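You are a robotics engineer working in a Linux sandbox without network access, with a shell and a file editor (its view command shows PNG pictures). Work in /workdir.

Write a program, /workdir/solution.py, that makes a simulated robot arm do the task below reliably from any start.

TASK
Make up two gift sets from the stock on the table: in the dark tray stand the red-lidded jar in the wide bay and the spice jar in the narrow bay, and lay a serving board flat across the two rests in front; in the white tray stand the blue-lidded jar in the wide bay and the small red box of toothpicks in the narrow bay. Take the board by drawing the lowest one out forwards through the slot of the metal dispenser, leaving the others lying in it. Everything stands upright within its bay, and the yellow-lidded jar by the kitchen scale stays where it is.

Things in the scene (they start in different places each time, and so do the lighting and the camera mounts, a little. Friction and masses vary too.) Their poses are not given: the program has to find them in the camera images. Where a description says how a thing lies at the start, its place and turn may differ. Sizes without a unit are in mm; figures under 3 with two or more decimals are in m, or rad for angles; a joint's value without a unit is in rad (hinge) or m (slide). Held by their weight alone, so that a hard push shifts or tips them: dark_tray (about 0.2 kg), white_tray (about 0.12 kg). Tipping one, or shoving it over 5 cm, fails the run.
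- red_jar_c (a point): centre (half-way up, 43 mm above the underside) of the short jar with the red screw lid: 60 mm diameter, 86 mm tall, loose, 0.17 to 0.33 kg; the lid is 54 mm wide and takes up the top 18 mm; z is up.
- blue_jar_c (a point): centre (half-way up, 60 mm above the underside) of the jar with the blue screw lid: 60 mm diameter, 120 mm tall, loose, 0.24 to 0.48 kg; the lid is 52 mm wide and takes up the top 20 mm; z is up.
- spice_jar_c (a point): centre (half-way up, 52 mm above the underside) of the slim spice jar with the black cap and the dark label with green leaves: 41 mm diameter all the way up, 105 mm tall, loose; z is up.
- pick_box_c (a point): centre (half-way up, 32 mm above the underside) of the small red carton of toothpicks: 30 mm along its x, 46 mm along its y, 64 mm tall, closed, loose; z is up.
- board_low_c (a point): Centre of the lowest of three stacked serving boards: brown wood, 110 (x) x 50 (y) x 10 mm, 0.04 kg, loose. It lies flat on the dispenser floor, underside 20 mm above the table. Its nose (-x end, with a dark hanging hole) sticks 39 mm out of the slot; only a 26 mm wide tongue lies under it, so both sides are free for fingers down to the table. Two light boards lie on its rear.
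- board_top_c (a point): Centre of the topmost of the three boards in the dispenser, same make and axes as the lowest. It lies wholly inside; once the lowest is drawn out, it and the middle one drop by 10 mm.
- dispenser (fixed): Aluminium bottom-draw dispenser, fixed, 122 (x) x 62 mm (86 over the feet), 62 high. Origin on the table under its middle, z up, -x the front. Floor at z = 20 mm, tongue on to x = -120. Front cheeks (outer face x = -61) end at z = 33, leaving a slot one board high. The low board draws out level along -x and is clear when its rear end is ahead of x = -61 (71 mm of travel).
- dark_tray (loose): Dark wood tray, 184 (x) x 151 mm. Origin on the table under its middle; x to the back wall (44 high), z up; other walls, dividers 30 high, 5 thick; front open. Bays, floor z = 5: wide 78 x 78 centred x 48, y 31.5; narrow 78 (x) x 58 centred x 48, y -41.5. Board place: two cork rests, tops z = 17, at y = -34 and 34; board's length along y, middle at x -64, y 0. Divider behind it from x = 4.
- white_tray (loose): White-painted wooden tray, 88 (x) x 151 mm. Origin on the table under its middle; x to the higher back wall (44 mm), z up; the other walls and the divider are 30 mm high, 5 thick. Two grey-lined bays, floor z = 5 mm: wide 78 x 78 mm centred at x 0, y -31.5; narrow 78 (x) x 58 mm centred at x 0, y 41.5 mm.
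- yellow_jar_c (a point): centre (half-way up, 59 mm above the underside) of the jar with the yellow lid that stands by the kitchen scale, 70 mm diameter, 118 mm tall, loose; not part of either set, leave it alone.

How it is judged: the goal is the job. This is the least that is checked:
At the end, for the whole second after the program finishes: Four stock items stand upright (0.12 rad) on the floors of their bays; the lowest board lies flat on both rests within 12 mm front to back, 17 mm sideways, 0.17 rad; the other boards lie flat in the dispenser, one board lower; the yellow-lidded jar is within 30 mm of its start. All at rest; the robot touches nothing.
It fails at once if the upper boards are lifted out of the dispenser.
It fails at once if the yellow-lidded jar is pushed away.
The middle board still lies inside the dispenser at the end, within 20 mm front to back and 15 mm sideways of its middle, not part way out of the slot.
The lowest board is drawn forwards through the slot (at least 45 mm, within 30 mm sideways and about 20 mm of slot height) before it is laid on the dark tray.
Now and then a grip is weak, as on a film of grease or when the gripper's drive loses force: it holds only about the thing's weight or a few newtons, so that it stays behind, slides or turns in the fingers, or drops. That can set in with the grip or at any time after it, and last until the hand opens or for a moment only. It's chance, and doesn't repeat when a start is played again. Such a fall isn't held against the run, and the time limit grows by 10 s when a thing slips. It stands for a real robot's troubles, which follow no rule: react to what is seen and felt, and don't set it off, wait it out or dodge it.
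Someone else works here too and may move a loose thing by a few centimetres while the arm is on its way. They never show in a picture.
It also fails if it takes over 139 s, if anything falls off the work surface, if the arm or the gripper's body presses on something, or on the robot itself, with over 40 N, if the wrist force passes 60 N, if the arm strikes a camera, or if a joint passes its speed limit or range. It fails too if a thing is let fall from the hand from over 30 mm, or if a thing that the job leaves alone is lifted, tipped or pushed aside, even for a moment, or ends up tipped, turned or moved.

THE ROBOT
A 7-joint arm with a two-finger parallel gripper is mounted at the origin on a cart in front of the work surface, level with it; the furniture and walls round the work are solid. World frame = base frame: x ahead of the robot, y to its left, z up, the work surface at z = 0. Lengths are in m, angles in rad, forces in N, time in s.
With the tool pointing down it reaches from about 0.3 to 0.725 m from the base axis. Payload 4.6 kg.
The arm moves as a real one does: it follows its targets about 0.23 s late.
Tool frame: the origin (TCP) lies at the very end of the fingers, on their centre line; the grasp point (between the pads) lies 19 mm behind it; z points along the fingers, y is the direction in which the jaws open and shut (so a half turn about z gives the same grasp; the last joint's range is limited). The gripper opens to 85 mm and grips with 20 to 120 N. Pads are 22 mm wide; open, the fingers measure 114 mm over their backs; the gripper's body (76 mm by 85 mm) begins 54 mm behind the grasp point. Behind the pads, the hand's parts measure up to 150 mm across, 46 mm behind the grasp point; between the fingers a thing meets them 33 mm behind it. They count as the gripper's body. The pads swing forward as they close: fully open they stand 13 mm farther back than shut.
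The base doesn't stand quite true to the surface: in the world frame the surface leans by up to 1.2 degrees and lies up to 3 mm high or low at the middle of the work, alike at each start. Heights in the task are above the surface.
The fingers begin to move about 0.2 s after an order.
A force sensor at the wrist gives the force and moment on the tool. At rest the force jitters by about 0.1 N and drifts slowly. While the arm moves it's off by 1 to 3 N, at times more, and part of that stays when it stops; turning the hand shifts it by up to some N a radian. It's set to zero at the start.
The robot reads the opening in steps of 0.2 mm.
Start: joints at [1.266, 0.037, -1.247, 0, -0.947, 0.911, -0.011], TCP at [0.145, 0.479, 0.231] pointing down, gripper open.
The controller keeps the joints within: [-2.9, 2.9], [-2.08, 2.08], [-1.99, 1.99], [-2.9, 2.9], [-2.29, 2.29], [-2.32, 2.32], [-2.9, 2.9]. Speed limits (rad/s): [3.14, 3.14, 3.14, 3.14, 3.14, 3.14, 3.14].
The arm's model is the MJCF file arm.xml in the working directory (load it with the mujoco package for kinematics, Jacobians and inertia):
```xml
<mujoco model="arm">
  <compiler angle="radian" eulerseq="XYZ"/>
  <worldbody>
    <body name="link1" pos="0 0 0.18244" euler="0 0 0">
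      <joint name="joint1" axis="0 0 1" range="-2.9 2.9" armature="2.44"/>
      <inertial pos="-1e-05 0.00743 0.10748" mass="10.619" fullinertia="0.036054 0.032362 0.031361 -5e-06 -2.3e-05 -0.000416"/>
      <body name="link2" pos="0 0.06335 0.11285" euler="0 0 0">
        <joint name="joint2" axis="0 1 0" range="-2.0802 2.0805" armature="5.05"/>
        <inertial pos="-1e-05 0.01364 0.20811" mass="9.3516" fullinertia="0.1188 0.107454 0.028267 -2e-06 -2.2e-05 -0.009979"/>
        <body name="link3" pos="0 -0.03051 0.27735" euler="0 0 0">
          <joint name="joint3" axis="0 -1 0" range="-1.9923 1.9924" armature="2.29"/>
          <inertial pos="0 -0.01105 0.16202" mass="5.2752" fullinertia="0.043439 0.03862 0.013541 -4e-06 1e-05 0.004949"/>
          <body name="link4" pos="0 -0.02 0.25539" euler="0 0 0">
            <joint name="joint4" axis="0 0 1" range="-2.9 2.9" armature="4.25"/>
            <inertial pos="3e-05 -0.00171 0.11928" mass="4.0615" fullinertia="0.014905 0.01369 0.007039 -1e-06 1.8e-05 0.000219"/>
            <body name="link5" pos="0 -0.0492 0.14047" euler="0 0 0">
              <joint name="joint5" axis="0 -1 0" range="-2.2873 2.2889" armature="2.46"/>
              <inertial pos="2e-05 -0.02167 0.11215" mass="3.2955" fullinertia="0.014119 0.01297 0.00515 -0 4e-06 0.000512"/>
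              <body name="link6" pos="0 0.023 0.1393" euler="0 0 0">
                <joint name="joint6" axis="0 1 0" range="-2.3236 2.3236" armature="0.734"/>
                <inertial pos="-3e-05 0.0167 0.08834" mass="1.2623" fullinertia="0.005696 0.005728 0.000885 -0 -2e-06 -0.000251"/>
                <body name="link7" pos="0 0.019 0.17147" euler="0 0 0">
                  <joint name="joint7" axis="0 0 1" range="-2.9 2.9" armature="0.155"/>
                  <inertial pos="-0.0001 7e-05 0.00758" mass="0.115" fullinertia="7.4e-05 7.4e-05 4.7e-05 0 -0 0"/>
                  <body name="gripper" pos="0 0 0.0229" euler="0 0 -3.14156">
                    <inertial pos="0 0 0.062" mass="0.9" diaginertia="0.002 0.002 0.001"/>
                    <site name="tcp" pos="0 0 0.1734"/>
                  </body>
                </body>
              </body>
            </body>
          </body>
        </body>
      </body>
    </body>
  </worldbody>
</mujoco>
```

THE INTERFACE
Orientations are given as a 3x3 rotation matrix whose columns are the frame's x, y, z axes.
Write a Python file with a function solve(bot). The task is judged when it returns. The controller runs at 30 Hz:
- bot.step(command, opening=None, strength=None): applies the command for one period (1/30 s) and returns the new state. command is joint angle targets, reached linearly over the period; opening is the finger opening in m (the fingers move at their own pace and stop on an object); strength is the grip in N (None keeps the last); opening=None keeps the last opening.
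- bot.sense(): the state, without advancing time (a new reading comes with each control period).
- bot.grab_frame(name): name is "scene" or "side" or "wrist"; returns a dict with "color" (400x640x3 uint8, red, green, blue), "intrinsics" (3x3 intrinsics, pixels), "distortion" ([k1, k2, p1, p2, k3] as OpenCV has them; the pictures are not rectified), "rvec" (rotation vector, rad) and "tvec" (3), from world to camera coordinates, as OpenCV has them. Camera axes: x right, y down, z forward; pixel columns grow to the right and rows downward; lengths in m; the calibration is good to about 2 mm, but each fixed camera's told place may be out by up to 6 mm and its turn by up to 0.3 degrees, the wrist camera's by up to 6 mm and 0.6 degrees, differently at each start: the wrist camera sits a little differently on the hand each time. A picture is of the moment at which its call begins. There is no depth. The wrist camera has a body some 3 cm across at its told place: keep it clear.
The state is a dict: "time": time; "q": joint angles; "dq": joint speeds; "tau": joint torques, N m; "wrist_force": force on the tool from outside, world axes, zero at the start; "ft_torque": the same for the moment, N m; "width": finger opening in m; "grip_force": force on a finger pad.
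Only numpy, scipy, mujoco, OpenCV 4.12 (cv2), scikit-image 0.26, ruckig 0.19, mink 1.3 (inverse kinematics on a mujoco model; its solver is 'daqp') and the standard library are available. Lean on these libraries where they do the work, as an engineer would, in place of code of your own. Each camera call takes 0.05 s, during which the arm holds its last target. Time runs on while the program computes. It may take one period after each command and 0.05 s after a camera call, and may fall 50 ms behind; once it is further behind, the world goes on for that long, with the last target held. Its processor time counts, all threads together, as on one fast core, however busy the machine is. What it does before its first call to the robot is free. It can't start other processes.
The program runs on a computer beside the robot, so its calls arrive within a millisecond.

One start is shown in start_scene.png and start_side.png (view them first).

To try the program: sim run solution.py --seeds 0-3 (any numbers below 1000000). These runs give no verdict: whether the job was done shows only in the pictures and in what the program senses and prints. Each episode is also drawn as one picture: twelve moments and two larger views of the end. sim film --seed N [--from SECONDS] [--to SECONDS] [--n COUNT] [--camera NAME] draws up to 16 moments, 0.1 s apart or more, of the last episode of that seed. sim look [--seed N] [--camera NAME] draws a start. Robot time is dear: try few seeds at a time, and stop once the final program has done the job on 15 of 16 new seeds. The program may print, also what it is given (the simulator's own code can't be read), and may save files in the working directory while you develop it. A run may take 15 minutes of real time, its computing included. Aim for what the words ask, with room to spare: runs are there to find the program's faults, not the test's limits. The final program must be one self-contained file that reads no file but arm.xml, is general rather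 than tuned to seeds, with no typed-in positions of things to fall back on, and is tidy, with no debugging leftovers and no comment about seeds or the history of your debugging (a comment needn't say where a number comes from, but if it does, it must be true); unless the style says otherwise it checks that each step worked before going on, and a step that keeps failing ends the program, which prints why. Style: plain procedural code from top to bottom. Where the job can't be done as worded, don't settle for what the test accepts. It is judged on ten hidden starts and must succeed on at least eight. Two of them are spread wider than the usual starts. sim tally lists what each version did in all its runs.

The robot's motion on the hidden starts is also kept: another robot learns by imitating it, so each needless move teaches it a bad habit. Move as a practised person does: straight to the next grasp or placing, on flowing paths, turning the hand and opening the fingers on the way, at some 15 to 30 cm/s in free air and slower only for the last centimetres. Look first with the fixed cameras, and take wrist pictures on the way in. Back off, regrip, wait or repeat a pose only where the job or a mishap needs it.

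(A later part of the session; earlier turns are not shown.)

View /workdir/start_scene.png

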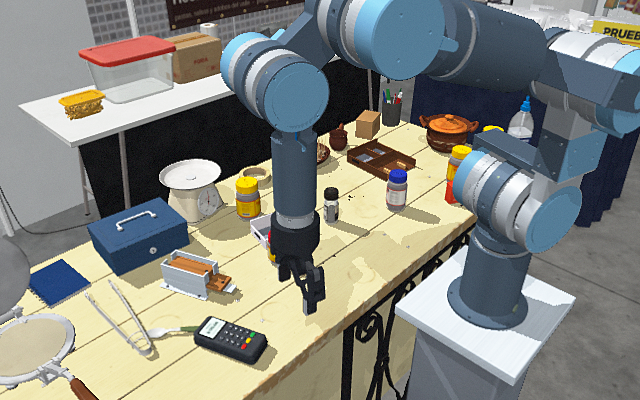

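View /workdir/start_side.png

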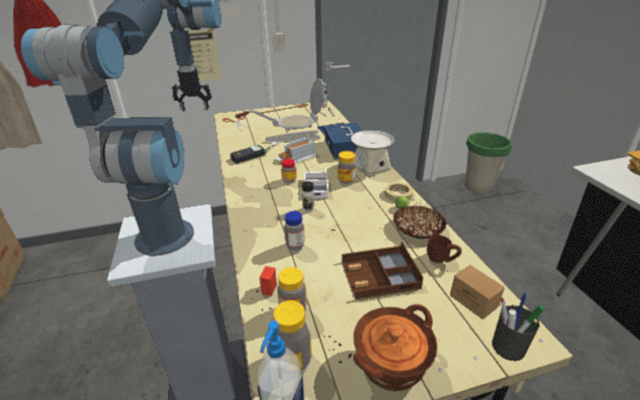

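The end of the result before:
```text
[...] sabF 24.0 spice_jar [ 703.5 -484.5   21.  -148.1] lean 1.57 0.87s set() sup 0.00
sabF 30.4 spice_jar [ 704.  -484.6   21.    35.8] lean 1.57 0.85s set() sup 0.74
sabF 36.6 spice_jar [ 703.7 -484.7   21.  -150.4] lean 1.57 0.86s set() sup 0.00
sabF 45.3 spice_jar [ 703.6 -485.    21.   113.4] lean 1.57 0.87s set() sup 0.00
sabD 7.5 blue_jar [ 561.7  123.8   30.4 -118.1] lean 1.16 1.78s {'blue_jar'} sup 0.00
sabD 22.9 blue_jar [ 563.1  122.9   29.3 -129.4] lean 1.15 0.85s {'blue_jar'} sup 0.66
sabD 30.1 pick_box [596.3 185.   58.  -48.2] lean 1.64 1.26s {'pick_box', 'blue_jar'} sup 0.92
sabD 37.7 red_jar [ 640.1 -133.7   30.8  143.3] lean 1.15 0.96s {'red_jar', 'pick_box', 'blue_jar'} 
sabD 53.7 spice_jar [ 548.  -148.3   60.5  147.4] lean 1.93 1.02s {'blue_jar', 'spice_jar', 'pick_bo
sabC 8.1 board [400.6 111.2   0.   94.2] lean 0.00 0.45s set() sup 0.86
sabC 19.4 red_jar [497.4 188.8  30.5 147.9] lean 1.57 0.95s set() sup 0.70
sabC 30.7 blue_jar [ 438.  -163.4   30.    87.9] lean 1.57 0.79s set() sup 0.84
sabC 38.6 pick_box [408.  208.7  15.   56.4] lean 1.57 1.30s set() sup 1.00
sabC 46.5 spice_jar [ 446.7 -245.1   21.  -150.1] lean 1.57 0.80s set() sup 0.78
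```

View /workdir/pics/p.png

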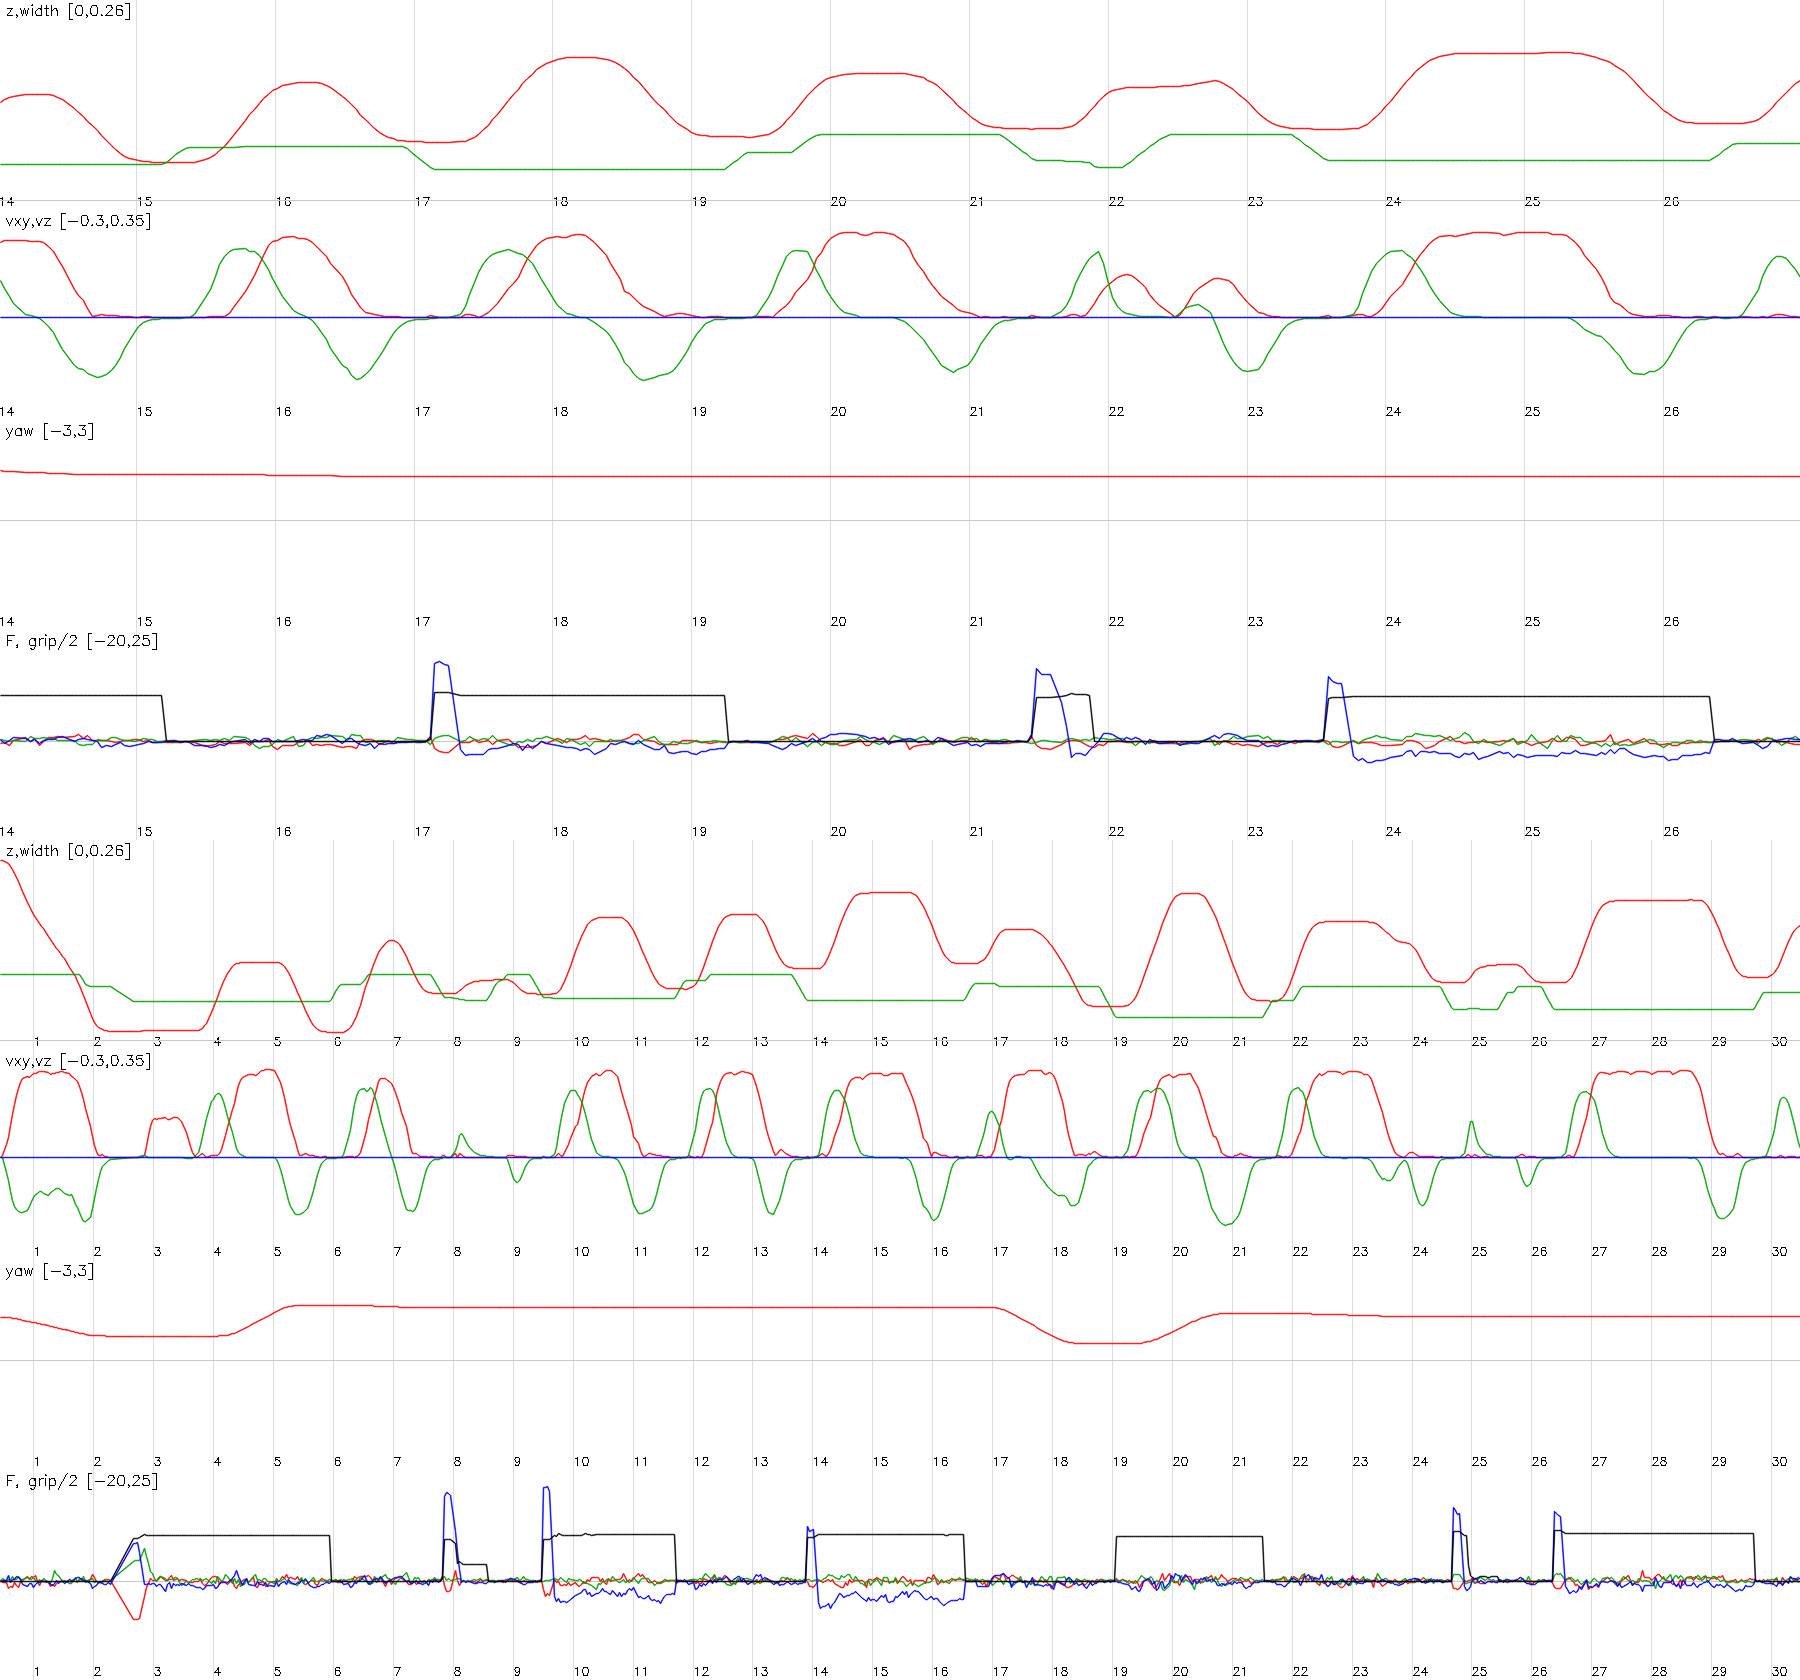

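```bash
cd /workdir && awk 'length>100{print FILENAME": "FNR": "length}' solution.py; wc -l solution.py; sed -n '575,1000p' solution.py
```

```bash
cd /workdir && sed -n '1000,1600p' solution.py
```

```text
solution.py: 82: 175
solution.py: 528: 101
solution.py: 655: 101
solution.py: 957: 101
solution.py: 1039: 102
solution.py: 1054: 102
solution.py: 1163: 106
solution.py: 1239: 108
solution.py: 1298: 101
solution.py: 1373: 104
solution.py: 1427: 110
solution.py: 1467: 103
solution.py: 1470: 106
1543 solution.py
            low, high = BOUNDS[other]
            local = apply(np.linalg.inv(pose), cells)
            cells = cells[((local < low - margin) | (local > high + margin)).any(1)]
    middle = cells.mean(0)
    poses = [flat_pose(*middle, yaw) for yaw in yaws.get(name, [0.0])]
    turns = (-0.15, 0, 0.15) if name in yaws else (0,)
    return max((search_near(name, pose, views, step, step / 3, turns)
                for _, pose in search(name, poses, cells - middle, views, 3)),
               key=lambda match: match[0])


def postures(name):
    """Ways in which a fallen thing may lie or lean, each with its lowest point at z = 0."""
    if name == "board":
        angles = grid(np.arange(0, 6.2, 0.39), (0.3,), (0,)).tolist()
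        angles += grid(np.arange(0, 3.1, 0.26), (0,), (0,)).tolist()
    else:
        rolls = (0, np.pi / 2) if name == "pick_box" else (0,)
        angles = grid(np.arange(0, 6.2, 0.524), (0.6, 1.1, np.pi / 2, 1.9), rolls).tolist()
        angles += grid(np.arange(0, 3, 0.52) if name == "pick_box" else (0,), (0,), (0,)).tolist()
    for turn in Rotation.from_euler("ZYZ", angles):
        pose = pose_of(rotvec=turn.as_rotvec())
        pose[:2, 3] = -pose[:2, 2] * SIZE[name][2] / 2
        pose[2, 3] = -underside(name, pose)
        yield pose


def underside(name, pose):
    return apply(pose, SKIN[name])[:, 2].min()


# ---------------------------------------------------------------- keeping track

robot = {}  # the bot, its last state, the planned motion and the wrist camera's correction
poses = {}  # where each thing is believed to be
seen = {}  # when each thing was last confirmed by the wrist camera, and where the TCP then was
riders = {}  # things that move with another: the board in its dispenser, placed things in trays
held = {}  # the thing in the hand: name, pose in the tool frame, opening, how far it has slipped

GOOD_FIT = 0.6


def now():
    return robot["state"]["time"]


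def look(camera):
    """A picture with the robot blanked out. The first wrist pictures also calibrate its mount."""
    state = robot["bot"].sense()
    view = make_view(robot["bot"].grab_frame(camera), state)
    if camera == "wrist":
        if state["width"] > OPEN - MM and len(robot["mounts"]) < 7:
            mount, support = fit_mount(view)
            if support > 0.88:
                robot["mounts"].append([*mount[:3, 3], *cv2.Rodrigues(mount[:3, :3])[0].ravel()])
                robot["mount"] = pose_of(*np.median(robot["mounts"], 0).reshape(2, 3))
        set_camera(view, view["camera"] @ robot["mount"])
    hide_robot(view, state, camera != "wrist")
    return view


def set_pose(name, pose):
    for rider, carrier in riders.items():
        if carrier == name and rider in poses:
            poses[rider] = pose @ np.linalg.inv(poses[name]) @ poses[rider]
    poses[name] = pose


def survey(wrist_views=(), again=None):
    """Find, with the fixed cameras, each thing that the wrist camera has not confirmed."""
    views = [look("scene"), look("side")]
    for view, first in zip(views, robot.setdefault("first_views", views)):
        view["codes"] = np.where(view["codes"] == UNSEEN, first["codes"], view["codes"])
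    views = [dict(view, codes=view["codes"].copy()) for view in (*views, *wrist_views)]
    known = {name: poses[name] for name in poses if name in seen and name != again}
    for name, view in itertools.product(known, views):
        explain(name, known[name], view)
    for name in PARTS:
        if name in known or name == "board":
            continue
        score, pose = find_standing(name, views, known, poses[name][:2, 3] if name in seen else None)
        if score < 0.5 and name.startswith("yellow"):
            poses.pop(name, None)
            continue
        set_pose(name, pose)
        known[name] = pose
        for view in views:
            explain(name, pose, view)
    poses.setdefault("board", poses["dispenser"] @ BOARD_IN_SLOT)
    if not wrist_views:
        robot["clutter"] = views


def share_in_sight(name, view):
    """How much of the thing the picture shows; of a stock jar, how much of its lid."""
    points = apply(poses[name], EDGES[name][0][0] if name in JARS else SKIN[name])
    return np.mean(codes_at(view, project(view, points)) != UNSEEN)


def in_slot():
    return riders.get("board") == "dispenser"


def is_fallen(name):
    return name != "board" and lean(poses[name]) > 0.2


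def place_of(name):
    tray, place = PLACES[name]
    return poses[tray] @ place


def support_height(name, pose):
    """The height of what the thing rests on there: the table, a tray's floor or the two rests."""
    if name == "board":
        rests = apply(np.linalg.inv(pose) @ place_of(name), grid((-0.034, 0.034), (0,), (0,)))
        if (np.abs(rests[:, :2]) < (0.058, 0.03)).all():
            return 0.017
    for tray in TRAYS:
        x, y, _ = apply(np.linalg.inv(poses[tray]), middle_of(name, pose))
        if abs(x) < SIZE[tray][0] / 2 and abs(y) < SIZE[tray][1] / 2:
            return 0.005
    return 0.0


def settle(name, pose, slack=0.008):
    """The pose squared up and put on its support, or None if the thing rests in no such way."""
    up = np.abs(pose[2, :3]).argmax()
    upright = up == 2
    normal = pose[:3, up] * np.sign(pose[2, up])
    if name in JARS and not upright:
        normal = unit(np.array([0, 0, 1]) - pose[2, 2] * pose[:3, 2])
    if normal[2] < np.cos(0.12):
        return None
    centre = middle_of(name, pose)
    level = pose_of(centre, np.cross(normal, (0, 0, 1))) @ pose_of(-centre) @ pose
    if upright:
        level = flat_pose(*level[:3, 3], heading(level[:, 0]))
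    gap = support_height(name, level) - underside(name, level)
    return pose_of((0, 0, gap)) @ level if abs(gap) < slack else None


def fit_in_slot(view):
    """The board's fit when it can only have slid along the slot, as fit() returns it."""
    dispenser = poses["dispenser"]
    start = dispenser @ BOARD_IN_SLOT
    shifts = np.arange(-0.08, 0.03, 0.004)[:, None] * dispenser[:3, 0]
    guesses = [poses["board"], *(pose_of(shift) @ start for shift in shifts[::3])]
    best = None
    for guess in guesses:
        if best is None or best[1] < 0.85:
            other = fit("board", guess, [view], poses, IN_SLOT, dispenser)
            if best is None or other[1] > best[1]:
                best = other
    return best


def fit_around(name, start, view, spread, reach):
    """As fit(), looking around within this reach if the thing is not where it was."""
    best = fit(name, start, [view], poses, spread)
    if best[1] < 0.75 and reach and not is_fallen(name):
        turns = (0,) if PARTS[name][0]["round"] else np.arange(-2, 3) * 0.15
        if name == "pick_box":
            turns = np.arange(-6, 6) * np.pi / 12
        moved = search_near(name, start, [view], reach, 0.007, turns)[1]
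        moved = fit(name, moved, [view], poses, spread, reaches=(20, 14))[0]
        second = fit(name, moved, [view], poses, spread, reaches=(10, 7, 4))
        if second[1] > best[1] + 0.05:
            return second
    return best


def track(name, view, reach):
    """Refit a thing to a wrist picture. Returns whether the picture confirms it."""
    spread = PROPPED if name in robot["propped"] else ON_TABLE
    if name == "board" and in_slot():
        pose, support, doubt = fit_in_slot(view)
    else:
        pose, support, doubt = fit_around(name, poses[name], view, spread, reach)
    side_on = abs(pose[:3, 2] @ view["tool"][:3, 2]) < 0.9
    # A jar's curved profile and the dispenser's small parts are only roughly modelled.
    good = 0.45 if side_on or name == "dispenser" else GOOD_FIT
    if support > good and doubt[:2].max() < (1.5 * MM if spread is ON_TABLE else 5 * MM):
        if name == "dispenser" and name in seen:  # it cannot move, so its fits are averaged
            mean = (pose + poses[name]) / 2
            pose = flat_pose(*mean[:3, 3], heading(mean[:, 0]))
        set_pose(name, pose)
        seen[name] = (now(), view["tool"][:3, 3])
        return True
    return False


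def track_held(view):
    """Refit the held thing. The first picture shows how the pads have taken it. After that it can
    only slide down, or, if its weight is not right below the pads, turn about the jaws' axis."""
    name, tool = held["name"], view["tool"]
    expected = poses[name] = tool @ held["pose"]
    pads = tool @ pose_of((0, 0, -0.012))
    if held.pop("fresh", False):
        spread = np.maximum(AT_GRIP, TURNING * held["fallen"])
        pose, support, _ = fit(name, expected, [view], poses, spread, pads, (10, 7, 4))
        if support > GOOD_FIT:
            held["pose"] = np.linalg.inv(tool) @ pose
        return
    unmoved = fit(name, expected, [view], poses, np.minimum(SLIDING, 0.0002), pads, (4,))[1]
    if unmoved > 0.75:
        return
    if name == "board" and in_slot():
        spread = IN_SLOT
        guesses = [pose_of(shift * poses["dispenser"][:3, 0]) @ expected for shift in (0, 0.008)]
    elif name != "board" and not held["fallen"]:
        spread = SLIDING
        guesses = [pose_of((0, 0, -drop)) @ expected for drop in (0, 0.007, 0.014)]
    else:
        spread = TURNING
        pivot = pads[:3, 3]
        droop = unit(np.cross(middle_of(name, expected) - pivot, (0, 0, -1))) @ pads[:3, 1]
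        guesses = [pose_of(pivot, angle * np.sign(droop) * pads[:3, 1]) @ pose_of(-pivot) @ expected
                   for angle in (0, 0.2, 0.45, 0.75, 1.1)]
    pose, support = expected, 0.0
    for guess in guesses:
        if support < 0.8:
            other = fit(name, guess, [view], poses, spread, pads)
            if other[1] > support + 0.1:
                pose, support, _ = other
    shift = np.linalg.norm(apply(pose, SKIN[name]) - apply(expected, SKIN[name]), axis=1).mean()
    risen = middle_of(name, pose)[2] > middle_of(name, expected)[2] + MM
    if support > max(GOOD_FIT, unmoved + 0.15) and shift > 2 * MM and (held["fallen"] or not risen):
        held.update(pose=np.linalg.inv(tool) @ pose, slip=held["slip"] + shift)
        poses[name] = pose


def check_spot(name):
    """Whether a wrist picture shows the thing at rest right below where it was last known to be."""
    if not (name == "board" and in_slot() or name in robot["propped"]):
        resting = settle(name, poses[name], slack=0.05)
        if resting is None:
            return False
        poses[name] = resting
    return track(name, look("wrist"), 0.021)


def watch(targets):
    """Take a wrist picture and update the held thing, the targets and all else in sight."""
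    view = look("wrist")
    if held:
        track_held(view)
    for name in list(poses):
        if name == held.get("name") or name not in targets and (
                name in riders or name == "dispenser" and name in seen):
            continue
        share = share_in_sight(name, view)
        if share > (0.6 if name in seen and name not in targets else 0.3):
            track(name, view, 0.056 if name in targets or name not in seen or share > 0.8 else 0)


# ---------------------------------------------------------------- clearance

def obstacles(skip):
    points = np.concatenate([apply(pose, SKIN[name]) for name, pose in poses.items()
                             if name not in skip])
    return points[points[:, 2] > 0.012]


def column_gaps(hands, columns, points):
    """For each hand pose, column and point: the level gap between the column and the point, and
    how far the column's lower end is above the point."""
    ends, radii = columns
    ends = np.array([apply(hand_matrix(hand), ends) for hand in hands])
    ends[..., 2] -= radii * np.abs(np.sin(hands[:, 4:]))
    low, high = ends.min((0, 1))[:2] - 0.09, ends.max((0, 1))[:2] + 0.09
    points = points[((points[:, :2] > low) & (points[:, :2] < high)).all(1)]
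    dx, dy, dz = (np.float32(ends[..., i, None]) - np.float32(points[:, i]) for i in range(3))
    return np.sqrt(dx * dx + dy * dy) - np.float32(radii)[:, None], dz


def safe_heights(hands, opening):
    """The TCP heights at which the hand and its load pass over everything near these poses."""
    ends, radii = hand_columns(opening)
    if held:
        size = SIZE[held["name"]]
        spare = (size[:2] - size[:2].min()) / 2
        load = np.unique(grid((-1, 0, 1), (-1, 0, 1), (0, 1)) * (*spare, size[2]), axis=0)
        ends = np.r_[ends, apply(held["pose"], load)]
        radii = np.r_[radii, [size[:2].min() * 0.6] * len(load)]
    gap, above = column_gaps(hands, (ends, radii), obstacles([held.get("name")]))
    climb = 0.014 - above - 4 * np.maximum(gap - 0.012, 0)
    over_things = hands[:, 2] + climb.max((1, 2), initial=-1)
    lowest = np.array([apply(hand_matrix(hand), ends)[:, 2].min() for hand in hands])
    return np.maximum(over_things, hands[:, 2] - lowest + (0.025 if held else 0.04))


def room_around(hands, opening, skip):
    """For each hand pose, the level gap between the hand and the nearest thing not skipped."""
    gap, above = column_gaps(np.array(hands), hand_columns(opening), obstacles(skip))
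    return np.where(above < 0.005, gap, 1).min((1, 2), initial=1)


def choose(hands, near, opening, name, extra=0.0):
    """The hand pose with the best mix of room around it and little turning, and its cost."""
    hands = np.array(hands)
    azimuth = np.arctan2(hands[:, 1], hands[:, 0])
    hands[:, 3] = azimuth + wrap(hands[:, 3] - azimuth)
    room = room_around(hands, opening, [name])
    twist = np.abs(hands[:, 3] - azimuth)
    turn = (np.abs(hands - robot["motion"][0]) + 0.7 * np.abs(hands - near))[:, 3:].sum(1)
    cost = (turn / 1.7 + 0.3 * twist + 20 * np.maximum(twist - 2.3, 0) + extra
            + 60 * np.maximum(0.02 - room, 0) + 400 * np.maximum(0.005 - room, 0)
            + 12 * (room < 0))
    # A tilted hand had better not lean out over the far side of the table, where other goods stand.
    cost += 2 * np.maximum(np.sin(hands[:, 4]) * np.cos(twist), 0)
    for i in cost.argsort():
        if abs(hands[i, 4]) < 0.2 or reachable(hands[i]):
            return hands[i], cost[i]
    return hands[cost.argmin()], cost.min() + 30


# ---------------------------------------------------------------- moving

IK = mink.Configuration(ARM)
IK_TOOL = mink.FrameTask("tcp", "site", position_cost=1.0, orientation_cost=0.5, lm_damping=1e-4)
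IK_POSTURE = mink.PostureTask(ARM, 0.002 * np.array([0, 1, 1, 3, 1, 1, 0]))
IK_LIMITS = [mink.ConfigurationLimit(ARM, min_distance_from_limits=0.08)]
LEAD = 0.12  # the targets run this far ahead of the plan, to make up for part of the arm's lag
FLAT, UP = [0, 1, 3, 4], [2]
SPEED = np.array([0.28, 0.28, 0.22, 1.5, 0.9])
ACCELERATION = np.array([0.7, 0.7, 0.9, 3.5, 2.0])
JERK = np.array([5.0, 5.0, 7.0, 25.0, 12.0])
LANDING_BRAKE = 0.4  # a load is lowered with this gentle deceleration
FEELING_SPEED = 0.04  # for going down where the fingers may well meet something
PICTURE_INTERVAL = 0.3
BLOCKED = "the hand met something"
NOT_YET = "something else has to be moved first"
WEAK_GRIP = 13.0
SLIP = 8 * MM  # a held thing that has shifted by more is put down and gripped afresh


def solve_joints(hand, q, rounds=3):
    IK.update(q)
    IK_TOOL.set_target(mink.SE3.from_matrix(hand_matrix(hand)))
    for _ in range(rounds):
        step = mink.solve_ik(IK, [IK_TOOL, IK_POSTURE], 1.0, "daqp", 1e-6, limits=IK_LIMITS)
        IK.integrate_inplace(step * min(1, 0.4 / (np.abs(step).max() + 1e-9)), 1.0)
    return IK.q.copy()


def reachable(hand):
    """Whether the arm can hold this tilted pose, and the same 8 cm higher, with its wrist above
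    the stock and above the taller goods that stand around the work."""
    q = IK_POSTURE.target_q.copy()
    q[0] = heading(hand)
    q[6] = q[0] - hand[3]
    for pose in (hand + (0, 0, 0.08, 0, 0), hand):
        q = solve_joints(pose, q, 10)
        if np.abs(tool_pose(q) - hand_matrix(pose)).max() > 2 * MM:
            return False
    x, y, z = ARM_DATA.xpos[5:7].T
    return (z > np.where((np.abs(y) < 0.3) & (x < 0.65), 0.22, 0.33)).all()


def hold_still():
    """Drop the planned motion and take the hand's present pose as the plan."""
    tool = tool_pose(robot["state"]["q"])
    yaw = heading(tool[:, 1]) + np.pi / 2
    azimuth = heading(tool[:, 3])
    tilt = np.arctan2(-tool[:2, 2] @ (np.cos(yaw), np.sin(yaw)), -tool[2, 2])
    robot["motion"] = np.zeros((3, 5))
    robot["motion"][0] = *tool[:3, 3], azimuth + wrap(yaw - azimuth), tilt
    robot.update(clock=now(), goal=None)


def plan(axes, goal, speed):
    """A smooth trajectory of these axes from the planned motion to the goal, or to a stop."""
    task = ruckig.InputParameter(len(axes))
    motion = np.where(np.abs(robot["motion"]) < 1e-7, 0, robot["motion"])[:, axes]
    task.current_position, task.current_velocity, task.current_acceleration = motion
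    task.max_velocity, task.max_acceleration, task.max_jerk = (
        speed[axes], ACCELERATION[axes], JERK[axes])
    task.synchronization = ruckig.Synchronization.Phase
    if goal is None:
        task.control_interface = ruckig.ControlInterface.Velocity
    else:
        task.target_position = np.where(np.abs(goal[axes] - motion[0]) < 1e-7, motion[0], goal[axes])
        if held and axes == UP and goal[2] < motion[0, 0] - 1.3 * motion[1, 0] ** 2:
            task.min_acceleration, task.max_acceleration = -ACCELERATION[UP], [LANDING_BRAKE]
    trajectory = ruckig.Trajectory(len(axes))
    try:
        ruckig.Ruckig(len(axes)).calculate(task, trajectory)
    except ruckig.RuckigError:
        task.synchronization = ruckig.Synchronization.No
        ruckig.Ruckig(len(axes)).calculate(task, trajectory)
    return trajectory


def advance(flat, up, lead=LEAD):
    """Follow the two trajectories for one period, plus the time spent since the last."""
    elapsed = min(robot["bot"].sense()["time"] - robot["clock"], 0.07) + PERIOD
    robot["motion"][:, FLAT] = flat.at_time(elapsed)
    robot["motion"][:, UP] = up.at_time(elapsed)
    change = solve_joints(robot["motion"][0] + lead * robot["motion"][1], robot["q"]) - robot["q"]
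    robot["q"] = robot["q"] + change * min(1, 2.8 * elapsed / (np.abs(change).max() + 1e-9))
    robot["state"] = robot["bot"].step(robot["q"], robot["opening"], robot["strength"])
    robot["clock"] = now()
    if push() < 6:
        robot["free_force"] += 0.02 * (robot["state"]["wrist_force"] - robot["free_force"])


def wait(seconds, until=lambda: False):
    """Finish the move under way, or brake if it was broken off, for at most this long."""
    end = now() + seconds
    while now() < end and not until():
        advance(plan(FLAT, robot["goal"], SPEED), plan(UP, robot["goal"], SPEED))


def push():
    return np.linalg.norm(robot["state"]["wrist_force"] - robot["free_force"])


def dropped():
    state = robot["state"]
    return bool(held) and state["width"] < held["width"] - 2 * MM and state["grip_force"] < 1


def slipping():
    return bool(held) and (held["slip"] > SLIP or robot["state"]["grip_force"] < WEAK_GRIP)
```

```text


def halt():
    """Stop at once, pulling up a little against a downward motion or a hard push."""
    sinking = min(robot["motion"][1, 2], 0)
    hold_still()
    robot["motion"][0, 2] += max(-0.06 * sinking, 3 * MM * (push() > 20))
    wait(PERIOD)


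def travel(aim, name, targets=(), opening=None, direct=0.0, mind_slips=True,
           wanted=lambda: True):
    """Move to the goal aim(previous goal): up, over what is in the way and down, in one flowing
    path, or straight at the speed given as direct. Wrist pictures renew the goal, and the hand
    goes down only once they have confirmed the targets from nearby. Returns what went wrong."""
    goal = aim(robot["motion"][0])
    span = np.abs(goal - robot["motion"][0])[:2] + 1e-6
    speed = SPEED.copy()
    speed[:2] = (direct or SPEED[0]) * span.max() / np.hypot(*span)
    robot["goal"] = None
    start = now()
    next_picture = start + (0.06 if held.get("fresh") else 0.25)
    hovering, strain, force_limit = 0, 0, np.inf
    crossing = descending = False
    while now() < start + 12:
        hand, velocity, _ = robot["motion"].copy()
        distance = np.linalg.norm((goal - hand)[:2])
        way = np.linspace(hand, goal, 2 + int(distance / 0.03 + abs(goal[3] - hand[3]) / 0.3))
        width = max(robot["state"]["width"], opening or 0)
        needed = safe_heights(way, width)
        gate = max(needed[-1], goal[2])

        # Cross over once the climb under way will clear everything in time.
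        climb = 0.15 * max(velocity[2], 0) + np.linspace(0, 0.45 * distance, len(way))
        clear = (hand[2] + climb + (0.012 if crossing else 0) >= needed).all()
        above_goal = distance < 0.008 and np.abs(goal - hand)[3:].max() < 0.1
        crossing = direct or clear or above_goal
        flat = plan(FLAT, goal if crossing else None, speed)
        # The fingers stay wide at first, while the wrist camera is calibrated on them.
        if opening and crossing and (opening > width - MM or descending or len(robot["mounts"]) >= 3):
            robot["opening"] = opening

        # Go down once the hand will be in line with the goal when it passes the gate.
        to_gate = max(hand[2] - gate, 0) / SPEED[2] + 0.08
        miss = np.abs(np.array(flat.at_time(to_gate)[0]) - goal[FLAT])
        aligned = (miss < np.array([0.004, 0.004, 0.06, 0.06]) * (2 if descending else 1)).all()
        confirmed = all(name in seen and seen[name][0] > start - 0.2
                        and np.linalg.norm(seen[name][1][:2] - goal[:2]) < 0.12 for name in targets)
        descending = direct or aligned and confirmed
        height = goal.copy()
        if not descending:
            funnel = gate + 0.015 + 0.4 * distance
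            height[2] = max(needed.max() + 0.003, min(funnel, max(gate + 0.04, hand[2])))
        if descending and not direct and hand[2] < gate + 0.02 and (
                not held and is_fallen(name) or room_around([goal], opening or width, [name])[0] < 0):
            speed[2] = FEELING_SPEED
        up = plan(UP, height, speed)
        if descending and max(up.duration, flat.duration) < (0.06 if held else 0.18):
            robot["goal"] = goal
            advance(flat, up)
            return None

        worth_a_look = not descending or hand[2] > (goal[2] + 0.015 if held else gate - 0.01)
        picture_due = now() >= next_picture and (worth_a_look or direct)
        force_limit = min(force_limit, max(12, push() + 8))
        advance(flat, up, LEAD + 0.025 * bool(picture_due))
        # On the way up, a single jolt is only the load catching in the pads.
        strain = strain + 1 if push() > force_limit else 0
        if strain > (velocity[2] > 0.02):
            halt()
            landed = held and descending and velocity[2] < 0 and hand[2] < goal[2] + 0.012
            return None if landed else BLOCKED
        if dropped():
            if velocity[2] < 0:
                halt()
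            return "it slipped out of the fingers"
        if picture_due:
            next_picture = now() + PICTURE_INTERVAL
            watch(targets)
            if not wanted():
                return NOT_YET
            goal = aim(goal)
            hovering += aligned and not confirmed
            if hovering > 3:
                return "the wrist camera does not find the " + " and the ".join(targets)
        if mind_slips and slipping() and (direct or not descending):
            return "the grip is failing"
    return "the hand did not arrive"


def rise(height):
    """Go straight up to at least this height, levelling the hand once it is clear."""
    goal = robot["motion"][0].copy()
    goal[:2] += 0.2 * robot["motion"][1, :2]
    goal[2], goal[4] = max(goal[2], height), 0
    robot["goal"] = goal
    while True:
        clear = robot["motion"][0, 2] > goal[2] - 0.05
        flat, up = plan(FLAT, goal if clear else None, SPEED), plan(UP, goal, SPEED)
        advance(flat, up)
        if clear and max(flat.duration, up.duration) < PERIOD:
            return


# ---------------------------------------------------------------- grasping and placing

GRASP_DEPTH = {"red_jar": 0.022, "blue_jar": 0.024, "spice_jar": 0.028, "pick_box": 0.019}
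GRIP = 20.0
REACH = 0.78
SET_DOWN_GAP = 1.0 * MM
NOSE = 42 * MM  # the board is gripped this far ahead of its middle
DRAWN = -128 * MM  # where its middle is in the dispenser's frame once it is clear of the slot


def width_across(name, yaw):
    """The thing's size between jaws at this yaw."""
    if name in JARS:
        return 2 * PARTS[name][0]["half"][0]
    return SIZE[name][np.abs((np.sin(yaw), -np.cos(yaw)) @ poses[name][:2, :3]).argmax()]


def grasp_opening(name):
    return OPEN if name in ("red_jar", "blue_jar") else 0.07


def fallen_grasps(name, pose):
    """A fallen thing is taken by its top, with the hand slanted part of the way towards its axis,
    or, where that is cramped, farther down and square on, to be moved clear first."""
    axis, height, hands = pose[:3, 2], SIZE[name][2], []
    floor = support_height(name, pose)
    ways = [(0.013, share * lean(pose)) for share in (0.45, 0.6, 0.3)]
    ways += [(share * height, lean(pose) - np.pi / 2) for share in (0.3, 0.5, 0.7)]
    for (depth, slant), side in itertools.product(ways, (-1, 1)):
        along = np.array([*-np.sin(slant) * unit(axis[:2]), -np.cos(slant)])
        tip = apply(pose, np.array([0, 0, height - depth])) + 0.015 * along
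        tip -= along * max(floor + 0.012 - tip[2], 0) / np.cos(slant)
        hands.append((*tip, heading(side * axis), side * slant))
    return hands


def grasps(name):
    """The hand poses from which the thing can be taken as it lies."""
    pose, height = poses[name], SIZE[name][2]
    if name == "board":
        axis = pose[:3, 0]
        if in_slot():
            tip = apply(pose, np.array([-NOSE, 0, -0.005]))
            return [(*tip[:2], tip[2] - setback(0.05), heading(poses["dispenser"][:, 0]), 0)]
        tips = apply(pose, grid(np.arange(-2, 3) * 0.02, (0,), (0.003,)))
        return [(*tip[:2], tip[2] - setback(0.05), heading(side * axis), -side * np.arcsin(axis[2]))
                for tip in tips for side in (-1, 1)]
    if not is_fallen(name):
        tip = apply(pose, np.array([0, 0, height - GRASP_DEPTH[name]]))
        yaws = (np.arange(24) * np.pi / 12 if name in JARS
                else heading(pose[:, 0]) + np.arange(4) * np.pi / 2)
        return [(*tip[:2], tip[2] - setback(width_across(name, yaw)), yaw, 0) for yaw in yaws]
    return fallen_grasps(name, pose)


def best_grasp(name, near):
    hands = np.array(grasps(name))
    cost = np.zeros(len(hands))
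    if is_fallen(name):
        square_on = np.array([abs(hand_matrix(hand)[:3, 2] @ poses[name][:3, 2]) for hand in hands]) < 0.1
        camera_below = hands[:, 4] > 0.1
        off_centre = np.linalg.norm(hands[:, :2] - middle_of(name, poses[name])[:2], axis=1)
        tilt_left = lean(poses[name]) - np.abs(hands[:, 4])
        cost = np.where(square_on, 11 + 30 * off_centre, 3 * tilt_left ** 2) + 5 * camera_below
    for tried in robot["blocked"]:
        cost += 6 * ((np.linalg.norm(hands[:, :3] - tried[:3], axis=1) < 0.012)
                     & (np.abs(np.sin(hands[:, 3] - tried[3])) < 0.4))
    return choose(hands, near, grasp_opening(name), name, cost)


def release_opening():
    return min(held["width"] + 0.022, OPEN)


def best_setting(place, near, any_yaw=False):
    """The hand pose that stands the held thing upright just above the place. If the hand would
    have to be almost level for that, it lays the thing there with its top towards the robot."""
    name, in_hand = held["name"], held["pose"]
    tilt = -np.arctan2(in_hand[0, 2], -in_hand[2, 2])
    laying = held["fallen"] and abs(tilt) > 1.25
    tilt -= laying * np.sign(tilt) * np.pi / 2
    pose = hand_matrix((0, 0, 0, 0, tilt)) @ in_hand
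    if name in JARS or any_yaw:
        yaws = near[3] + np.arange(24) * np.pi / 12
        extra = laying * 3 * np.cos(yaws + heading(pose[:, 2]) - heading(place[:, 3]))
    else:
        quarters = np.arange(0, 4, 2 if name == "board" else 1)
        yaws = heading(place[:, 0]) - heading(pose[:, 0]) + quarters * np.pi / 2
        extra = 3.0 * (quarters % 2)  # the carton fits its bay crosswise too, but more tightly
    foot = np.array([*middle_of(name, pose)[:2], underside(name, pose)])
    target = place[:3, 3] + (0, 0, SET_DOWN_GAP * (4 if held["fallen"] or abs(tilt) > 0.2 else 1))
    hands = [(*target - apply(flat_pose(0, 0, 0, yaw), foot), yaw, tilt) for yaw in yaws]
    if laying:
        regrips = [fallen_grasps(name, hand_matrix(hand) @ in_hand)[0] for hand in hands]
        extra += 10 * (room_around(regrips, grasp_opening(name), [name]) < 0.008)
    return choose(hands, near, release_opening(), name, extra)[0]


def is_in_place(name):
    offset = np.linalg.inv(place_of(name)) @ poses[name]
    x, y, z = np.abs(middle_of(name, offset) - (0, 0, SIZE[name][2] / 2))
    if name == "board":
        return x < 0.012 and y < 0.008 and z < 0.004 and abs(offset[0, 0]) > np.cos(0.1)
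    return max(x, y) < 0.024 and z < 0.004 and lean(offset) < 0.1


def close_on(name):
    """Grip the thing. Returns what went wrong, if anything."""
    expected = width_across(name, robot["goal"][3])
    fallen = is_fallen(name)
    robot.update(opening=expected - 0.01, strength=2 * GRIP if fallen else GRIP)
    ordered, force_limit = now(), push() + 10
    wait(0.2, lambda: push() > force_limit)
    if push() > force_limit:
        robot["opening"] = grasp_opening(name)
        halt()
        return BLOCKED
    if not robot["handled"]:
        # The arm now stands elsewhere, so the fixed cameras see what it hid at first.
        survey()
    wait(ordered + 0.8 - now(),
         lambda: robot["state"]["grip_force"] > 0.7 * robot["strength"] or push() > 35)
    width = robot["state"]["width"]
    if abs(width - expected) > (0.012 if fallen else 0.008):
        robot["opening"] = grasp_opening(name)
        halt()
        return BLOCKED if width > expected else "the fingers closed on nothing"
    if robot["state"]["grip_force"] < WEAK_GRIP:
        return "the grip is weak"
    robot["propped"].discard(name)
    robot["handled"].add(name)
    in_hand = np.linalg.inv(tool_pose(robot["state"]["q"])) @ poses[name]
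    if name not in JARS:
        # The pads turn a flat-sided thing square to themselves.
        side = in_hand[:3, np.abs(in_hand[1, :3]).argmax()]
        in_hand[:3, :3] = pose_of(rotvec=np.cross(side, (0, np.sign(side[1]), 0)))[:3, :3] @ in_hand[:3, :3]
    in_hand[1, 3] = 0
    held.update(name=name, pose=in_hand, width=width, slip=0.0, fresh=True, fallen=fallen)
    return None


def let_go():
    name, width = held["name"], robot["state"]["width"]
    poses[name] = tool_pose(robot["state"]["q"]) @ held["pose"]
    robot["opening"] = release_opening()
    held.clear()
    wait(0.8, lambda: robot["state"]["width"] > min(width + 0.008, OPEN - MM))


def leave(name):
    """Start lifting the open hand away. Returns whether the thing is seen to stay as it was put."""
    robot["goal"] = robot["motion"][0] + (0, 0, 0.07, 0, 0)
    resting = settle(name, poses[name], slack=0.03)
    for _ in range(3 * (resting is not None)):
        wait(0.15)
        pose, support, _ = fit(name, resting, [look("wrist")], poses)
        if support > 0.4 and np.linalg.norm(pose[:3, 3] - resting[:3, 3]) < 0.008:
            poses[name] = pose
            return True
    return False


def draw_board():
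    """Pull the board level out of the slot until its rear end is clear of the cheeks."""
    dispenser = poses["dispenser"]
    height = robot["motion"][0, 2] + 0.5 * MM

    def aim(goal):
        middle = apply(np.linalg.inv(dispenser) @ hand_matrix(goal), held["pose"][:3, 3])
        shift = dispenser[:3, :3] @ (DRAWN - middle[0], -middle[1], 0)
        return np.array([*goal[:2] + shift[:2], height, *goal[3:]])

    trouble = travel(aim, "board", direct=0.13)
    if not trouble:
        del riders["board"]
    return trouble


def pick(name):
    """Take hold of a thing. Returns what went wrong, if anything."""
    if np.linalg.norm(middle_of(name, poses[name])[:2]) > REACH:
        return "it is out of reach"
    first_visit = name == "board" and in_slot() and name not in robot["handled"]
    targets = ("dispenser", name) if first_visit else (name,)
    trouble = (travel(lambda near: best_grasp(name, near)[0], name, targets, grasp_opening(name),
                      wanted=lambda: name != "board" or next_thing() == name)
               or close_on(name))
    if trouble == BLOCKED:
        robot["blocked"].append(best_grasp(name, robot["motion"][0])[0])
        rise(robot["motion"][0, 2] + 0.06)
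    return trouble


def place(name):
    """Carry the held thing to its place and leave it there. Returns what went wrong, if anything."""
    tray = PLACES[name][0]
    trouble = ((draw_board() if name == "board" and in_slot() else None)
               or travel(lambda near: best_setting(place_of(name), near), name, (tray,)))
    if trouble:
        return trouble
    let_go()
    if not (leave(name) and is_in_place(name)):
        return "it is not seen standing in its place"
    riders[name] = tray
    return None


def room_for_board(items):
    """The least room that these items leave the hand to take the board, draw it and lay it."""
    skip = [name for name in poses if name not in items]
    rests, taking = place_of("board"), grasps("board")
    laying = [(*apply(rests, np.array([-NOSE * side, 0, -0.008])), heading(side * rests[:, 0]), 0)
              for side in (-1, 1)]
    choices = [taking, laying]
    if in_slot():
        drawn = apply(poses["dispenser"], np.array([DRAWN - NOSE, 0, 0]))
        choices += [[hand] for hand in np.linspace(taking[0], (*drawn[:2], *taking[0][2:]), 4)]
    return min(room_around(hands, grasp_opening("board"), skip).max() for hands in choices)


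def next_thing():
    """A fallen item first, then the board, unless an item is in its way; then the item that starts
    the shortest round and is easy to get at."""
    left = [name for name in PLACES if name != "board" and name not in riders]
    hand = robot["motion"][0]
    if fallen := [name for name in left if is_fallen(name)]:
        return min(fallen, key=lambda name: best_grasp(name, hand)[1])
    if riders.get("board") not in TRAYS:
        if left and room_for_board(left) < 4 * MM:
            return min(left, key=lambda name: room_for_board([name]))
        return "board"
    if not left:
        return None
    carry = {name: np.linspace(poses[name][:2, 3], place_of(name)[:2, 3], 20) for name in left}
    effort = {name: 0.15 * best_grasp(name, hand)[1] for name in left}
    before = {}
    for first, later in itertools.permutations(left, 2):
        in_the_way = np.linalg.norm(carry[first] - carry[later][0], axis=1).min() < 0.075
        cramps = PLACES[first][0] == PLACES[later][0] and SIZE[first][2] > SIZE[later][2]
        before[first, later] = 2 * SIZE[later][2] * in_the_way + 0.08 * cramps

    def cost(order):
        stops = [hand[:2]] + [stop for name in order for stop in carry[name][[0, -1]]]
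        return (np.linalg.norm(np.diff(stops, axis=0), axis=1).sum() + effort[order[0]]
                + sum(before[pair] for pair in itertools.combinations(order, 2)))

    return min(itertools.permutations(left), key=cost)[0]


# ---------------------------------------------------------------- mishaps

def steady():
    """Stop climbing at once, start braking, and see what has become of the held thing."""
    climb = robot["motion"][1, 2]
    if climb > 0:
        robot["motion"][:, 2] = tool_pose(robot["bot"].sense()["q"])[2, 3] + 0.12 * climb, 0, 0
    wait(0.2, dropped)
    if not dropped():
        watch(())
        wait(PERIOD)


def free_spot(name, near):
    """The nearest point of the table with room for the thing, and whether that is this one."""
    span = np.arange(-0.18, 0.181, 0.015)
    spots = np.r_[[near], near + grid(span, span)]
    room = KDTree(obstacles([name])[:, :2]).query(spots)[0] - SIZE[name][:2].max() / 2
    radius = np.linalg.norm(spots, axis=1)
    patches = np.c_[spots, np.zeros(len(spots))][:, None] + grid(*[(-0.04, 0, 0.04)] * 2, (0,))
    cluttered = np.all([EVIDENCE[FINISH["table"], codes_at(view, project(view, patches))].mean(1) < -0.3
                        for view in robot["clutter"]], 0)
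    low, high = (0.42, 0.62) if held["fallen"] else (0.31, 0.7)
    unfit = ((room < (0.035 if held["fallen"] else 0.012)) | (radius < low) | (radius > high)
             | (spots[:, 0] < 0.28) | cluttered)
    cramp = (0.07 - np.minimum(room, 0.07)) * (unfit | held["fallen"])
    best = (np.linalg.norm(spots - near, axis=1) + 5 * cramp + unfit).argmin()
    return spots[best], best == 0


def put_down():
    """Stand the held thing on the table right below it or on the nearest free spot, or in its
    place if that is as near, and let go. Returns what went wrong, if anything."""
    name, hand = held["name"], robot["motion"][0]
    braking = plan(FLAT, None, SPEED)
    ahead = braking.at_time(braking.duration)[0][:2] - tool_pose(robot["state"]["q"])[:2, 3]
    stop = middle_of(name, poses[name])[:2] + ahead
    spot, here = free_spot(name, stop)
    here = here and not held["fallen"] and (
        safe_heights(hand[None], release_opening())[0] < hand[2] + 0.03)
    to_place = np.linalg.norm(place_of(name)[:2, 3] - stop) - np.linalg.norm(spot - stop)
    if name == "board" and in_slot() or underside(name, poses[name]) < 0.005 and not held["fallen"]:
        trouble = None
    elif to_place < 0.05 and not (here or held["fallen"]):
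        trouble = travel(lambda near: best_setting(place_of(name), near), name, mind_slips=False)
    else:
        spot = flat_pose(*spot, 0.006 if name == "board" else 0)  # the tips reach below a board
        trouble = travel(lambda near: best_setting(spot, near, any_yaw=True), name,
                         direct=SPEED[0] * here, mind_slips=False)
    if not dropped():
        let_go()
    return trouble


def stand_up(name):
    """Stand or lay a fallen thing, now held, on the open table, to be taken afresh."""
    trouble = put_down() or (None if leave(name) else "it has not stayed as it was put")
    return trouble or ("it had to be moved clear first" if is_fallen(name) else None)


def gain(name, pose, views, others):
    """How much better the pictures are explained with the thing at this pose than without it."""
    low, high = BOUNDS[name]
    points = apply(pose, low + SCATTER * (high - low))
    total = 0.0
    for view in views:
        codes = codes_at(view, project(view, points))
        present, absent = (GEOM_FINISH[cast(scene, view["eye"], points)[0]]
                           for scene in ({**others, name: pose}, others))
        total += np.mean(EVIDENCE[present, codes] - EVIDENCE[absent, codes])
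    return total


def find_fallen(name, views, others):
    """The best match for a thing in any posture, most likely near where it was, and whether it is propped."""
    leftovers = [dict(view, codes=view["codes"].copy()) for view in views]
    for other, view in itertools.product(others, leftovers):
        explain(other, others[other], view)
    near = np.array([*middle_of(name, poses[name])[:2], 0])
    cells = table_cells(0.015, 0.9) - near
    nearby = np.linalg.norm(cells, axis=1) < 0.2
    ways = [pose_of(near) @ pose for pose in postures(name)]
    span = np.arange(-0.027, 0.028, 0.009)
    matches = []
    for _, rough in [*search(name, ways[::3] + ways[-1:], cells[nearby], leftovers, 2),
                     *search(name, ways[::3] + ways[-1:], cells[~nearby], leftovers)]:
        centre = middle_of(name, rough)[:2]
        cramped = KDTree(obstacles([name])[:, :2]).query(centre)[0] < SIZE[name].max() / 2 + 0.01
        shifts = grid(*(centre - near[:2])[:, None] + span, (0, 0.015, 0.03) if cramped else (0,))
        ranked = sorted((search(name, [way], shifts, leftovers)[0][1] for way in ways),
                        key=lambda pose: -gain(name, pose, views, others))
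        resting = [settle(name, pose, slack=0.05) for pose in ranked]
        tries = [(pose, False) for pose in resting if pose is not None][:3]
        tries += [(pose, True) for pose in ranked[:4 * cramped]]
        for pose, propped in tries:
            for reaches in ((20, 14), (10, 7), (7, 4)):
                pose, support, _ = fit(name, pose, views, others, ANY_WAY if propped else ON_TABLE,
                                       reaches=reaches)
            score = gain(name, pose, views, others) * (0.5 + support)
            if not propped or underside(name, pose) > -0.004 and settle(name, pose) is None:
                matches.append((score * (0.85 if propped else 1), pose, propped))
    return max(matches, key=lambda match: match[0])[1:]


def relocate(name):
    """Find a thing again wherever it has got to, once it has come to rest."""
    others = {other: pose for other, pose in poses.items() if other != name}
    riders.pop(name, None)
    for _ in range(3):
        views = [look(camera) for camera in ("scene", "side", "wrist")]
        for view, clutter in zip(views, robot["clutter"]):
            # What stood on the table from the start is not the thing, however like it.
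            evidence = EVIDENCE[:, clutter["codes"]]
            view["codes"][(evidence[FINISH["table"]] < -0.5)
                          | (evidence[[part["finish"] for part in PARTS[name]]] > 0.7).any(0)] = UNSEEN
        pose, propped = find_fallen(name, views, others)
        centre = middle_of(name, pose)
        away = (centre - middle_of(name, poses[name])) * (1, 1, 0) if abs(pose[2, 2]) < 0.3 else (0, 0, 1)
        if name not in JARS and pose[:3, 2] @ away < 0:
            # The carton's ends look alike; its top is taken to have fallen the farther.
            pose = pose @ pose_of((0, 0, SIZE[name][2]), (np.pi, 0, 0))
        poses[name] = pose
        robot["propped"] = robot["propped"] - {name} | ({name} if propped else set())
        view = look("wrist")
        robot["state"] = robot["bot"].sense()
        if share_in_sight(name, view) < 0.5 or track(name, view, 0) and (
                np.linalg.norm(middle_of(name, poses[name]) - centre) < 0.01):
            return


def found_standing_elsewhere(name):
    """Survey the whole table again for a thing that has not yet been in the hand."""
    if name in robot["handled"] or is_fallen(name):
        return False
    before = poses[name][:3, 3]
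    seen.pop("dispenser" if name == "board" else name, None)
    survey([look("wrist")])
    return name == "board" or np.linalg.norm(poses[name][:3, 3] - before) > 0.1


def recover(name):
    """Get into a state from which the thing can be tried again."""
    if slipping():
        steady()
        if not slipping():
            return
    if not dropped() and (slipping() or held and name == "board" and in_slot()):
        put_down()
    if dropped():
        held.clear()
    if held:
        rise(robot["motion"][0, 2] + 0.04)
        survey([look("wrist")], again=PLACES[name][0])
        return
    robot["opening"] = grasp_opening(name)
    wait(0.8, lambda: robot["state"]["width"] > robot["opening"] - 0.01)
    if not check_spot(name):
        rise(0.17)
        if not check_spot(name) and not found_standing_elsewhere(name):
            relocate(name)
    if is_in_place(name):
        riders[name] = PLACES[name][0]


# ---------------------------------------------------------------- the job

ATTEMPTS = 8


def solve(bot):
    state = bot.sense()
    robot.update(bot=bot, state=state, q=state["q"], opening=OPEN, strength=GRIP,
                 free_force=np.zeros(3), mount=np.eye(4), mounts=[], propped=set(), blocked=[],
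                 handled=set())
    riders["board"] = "dispenser"
    IK_POSTURE.set_target(state["q"])
    hold_still()
    survey()
    failures = dict.fromkeys(PLACES, 0)
    while name := held.get("name") or next_thing():
        trouble = (None if held else pick(name)) or (stand_up if held["fallen"] else place)(name)
        if trouble and trouble != NOT_YET:
            print(f"{now():.1f} s, {name}: {trouble}")
            failures[name] += 1
            if failures[name] == ATTEMPTS:
                print(f"Stopping: {ATTEMPTS} attempts at the {name} have failed.")
                wait(0.5)
                return
            recover(name)
    rise(robot["goal"][2] if robot["goal"] is not None else 0.17)
    print(f"Both gift sets are made up after {now():.1f} s.")
```

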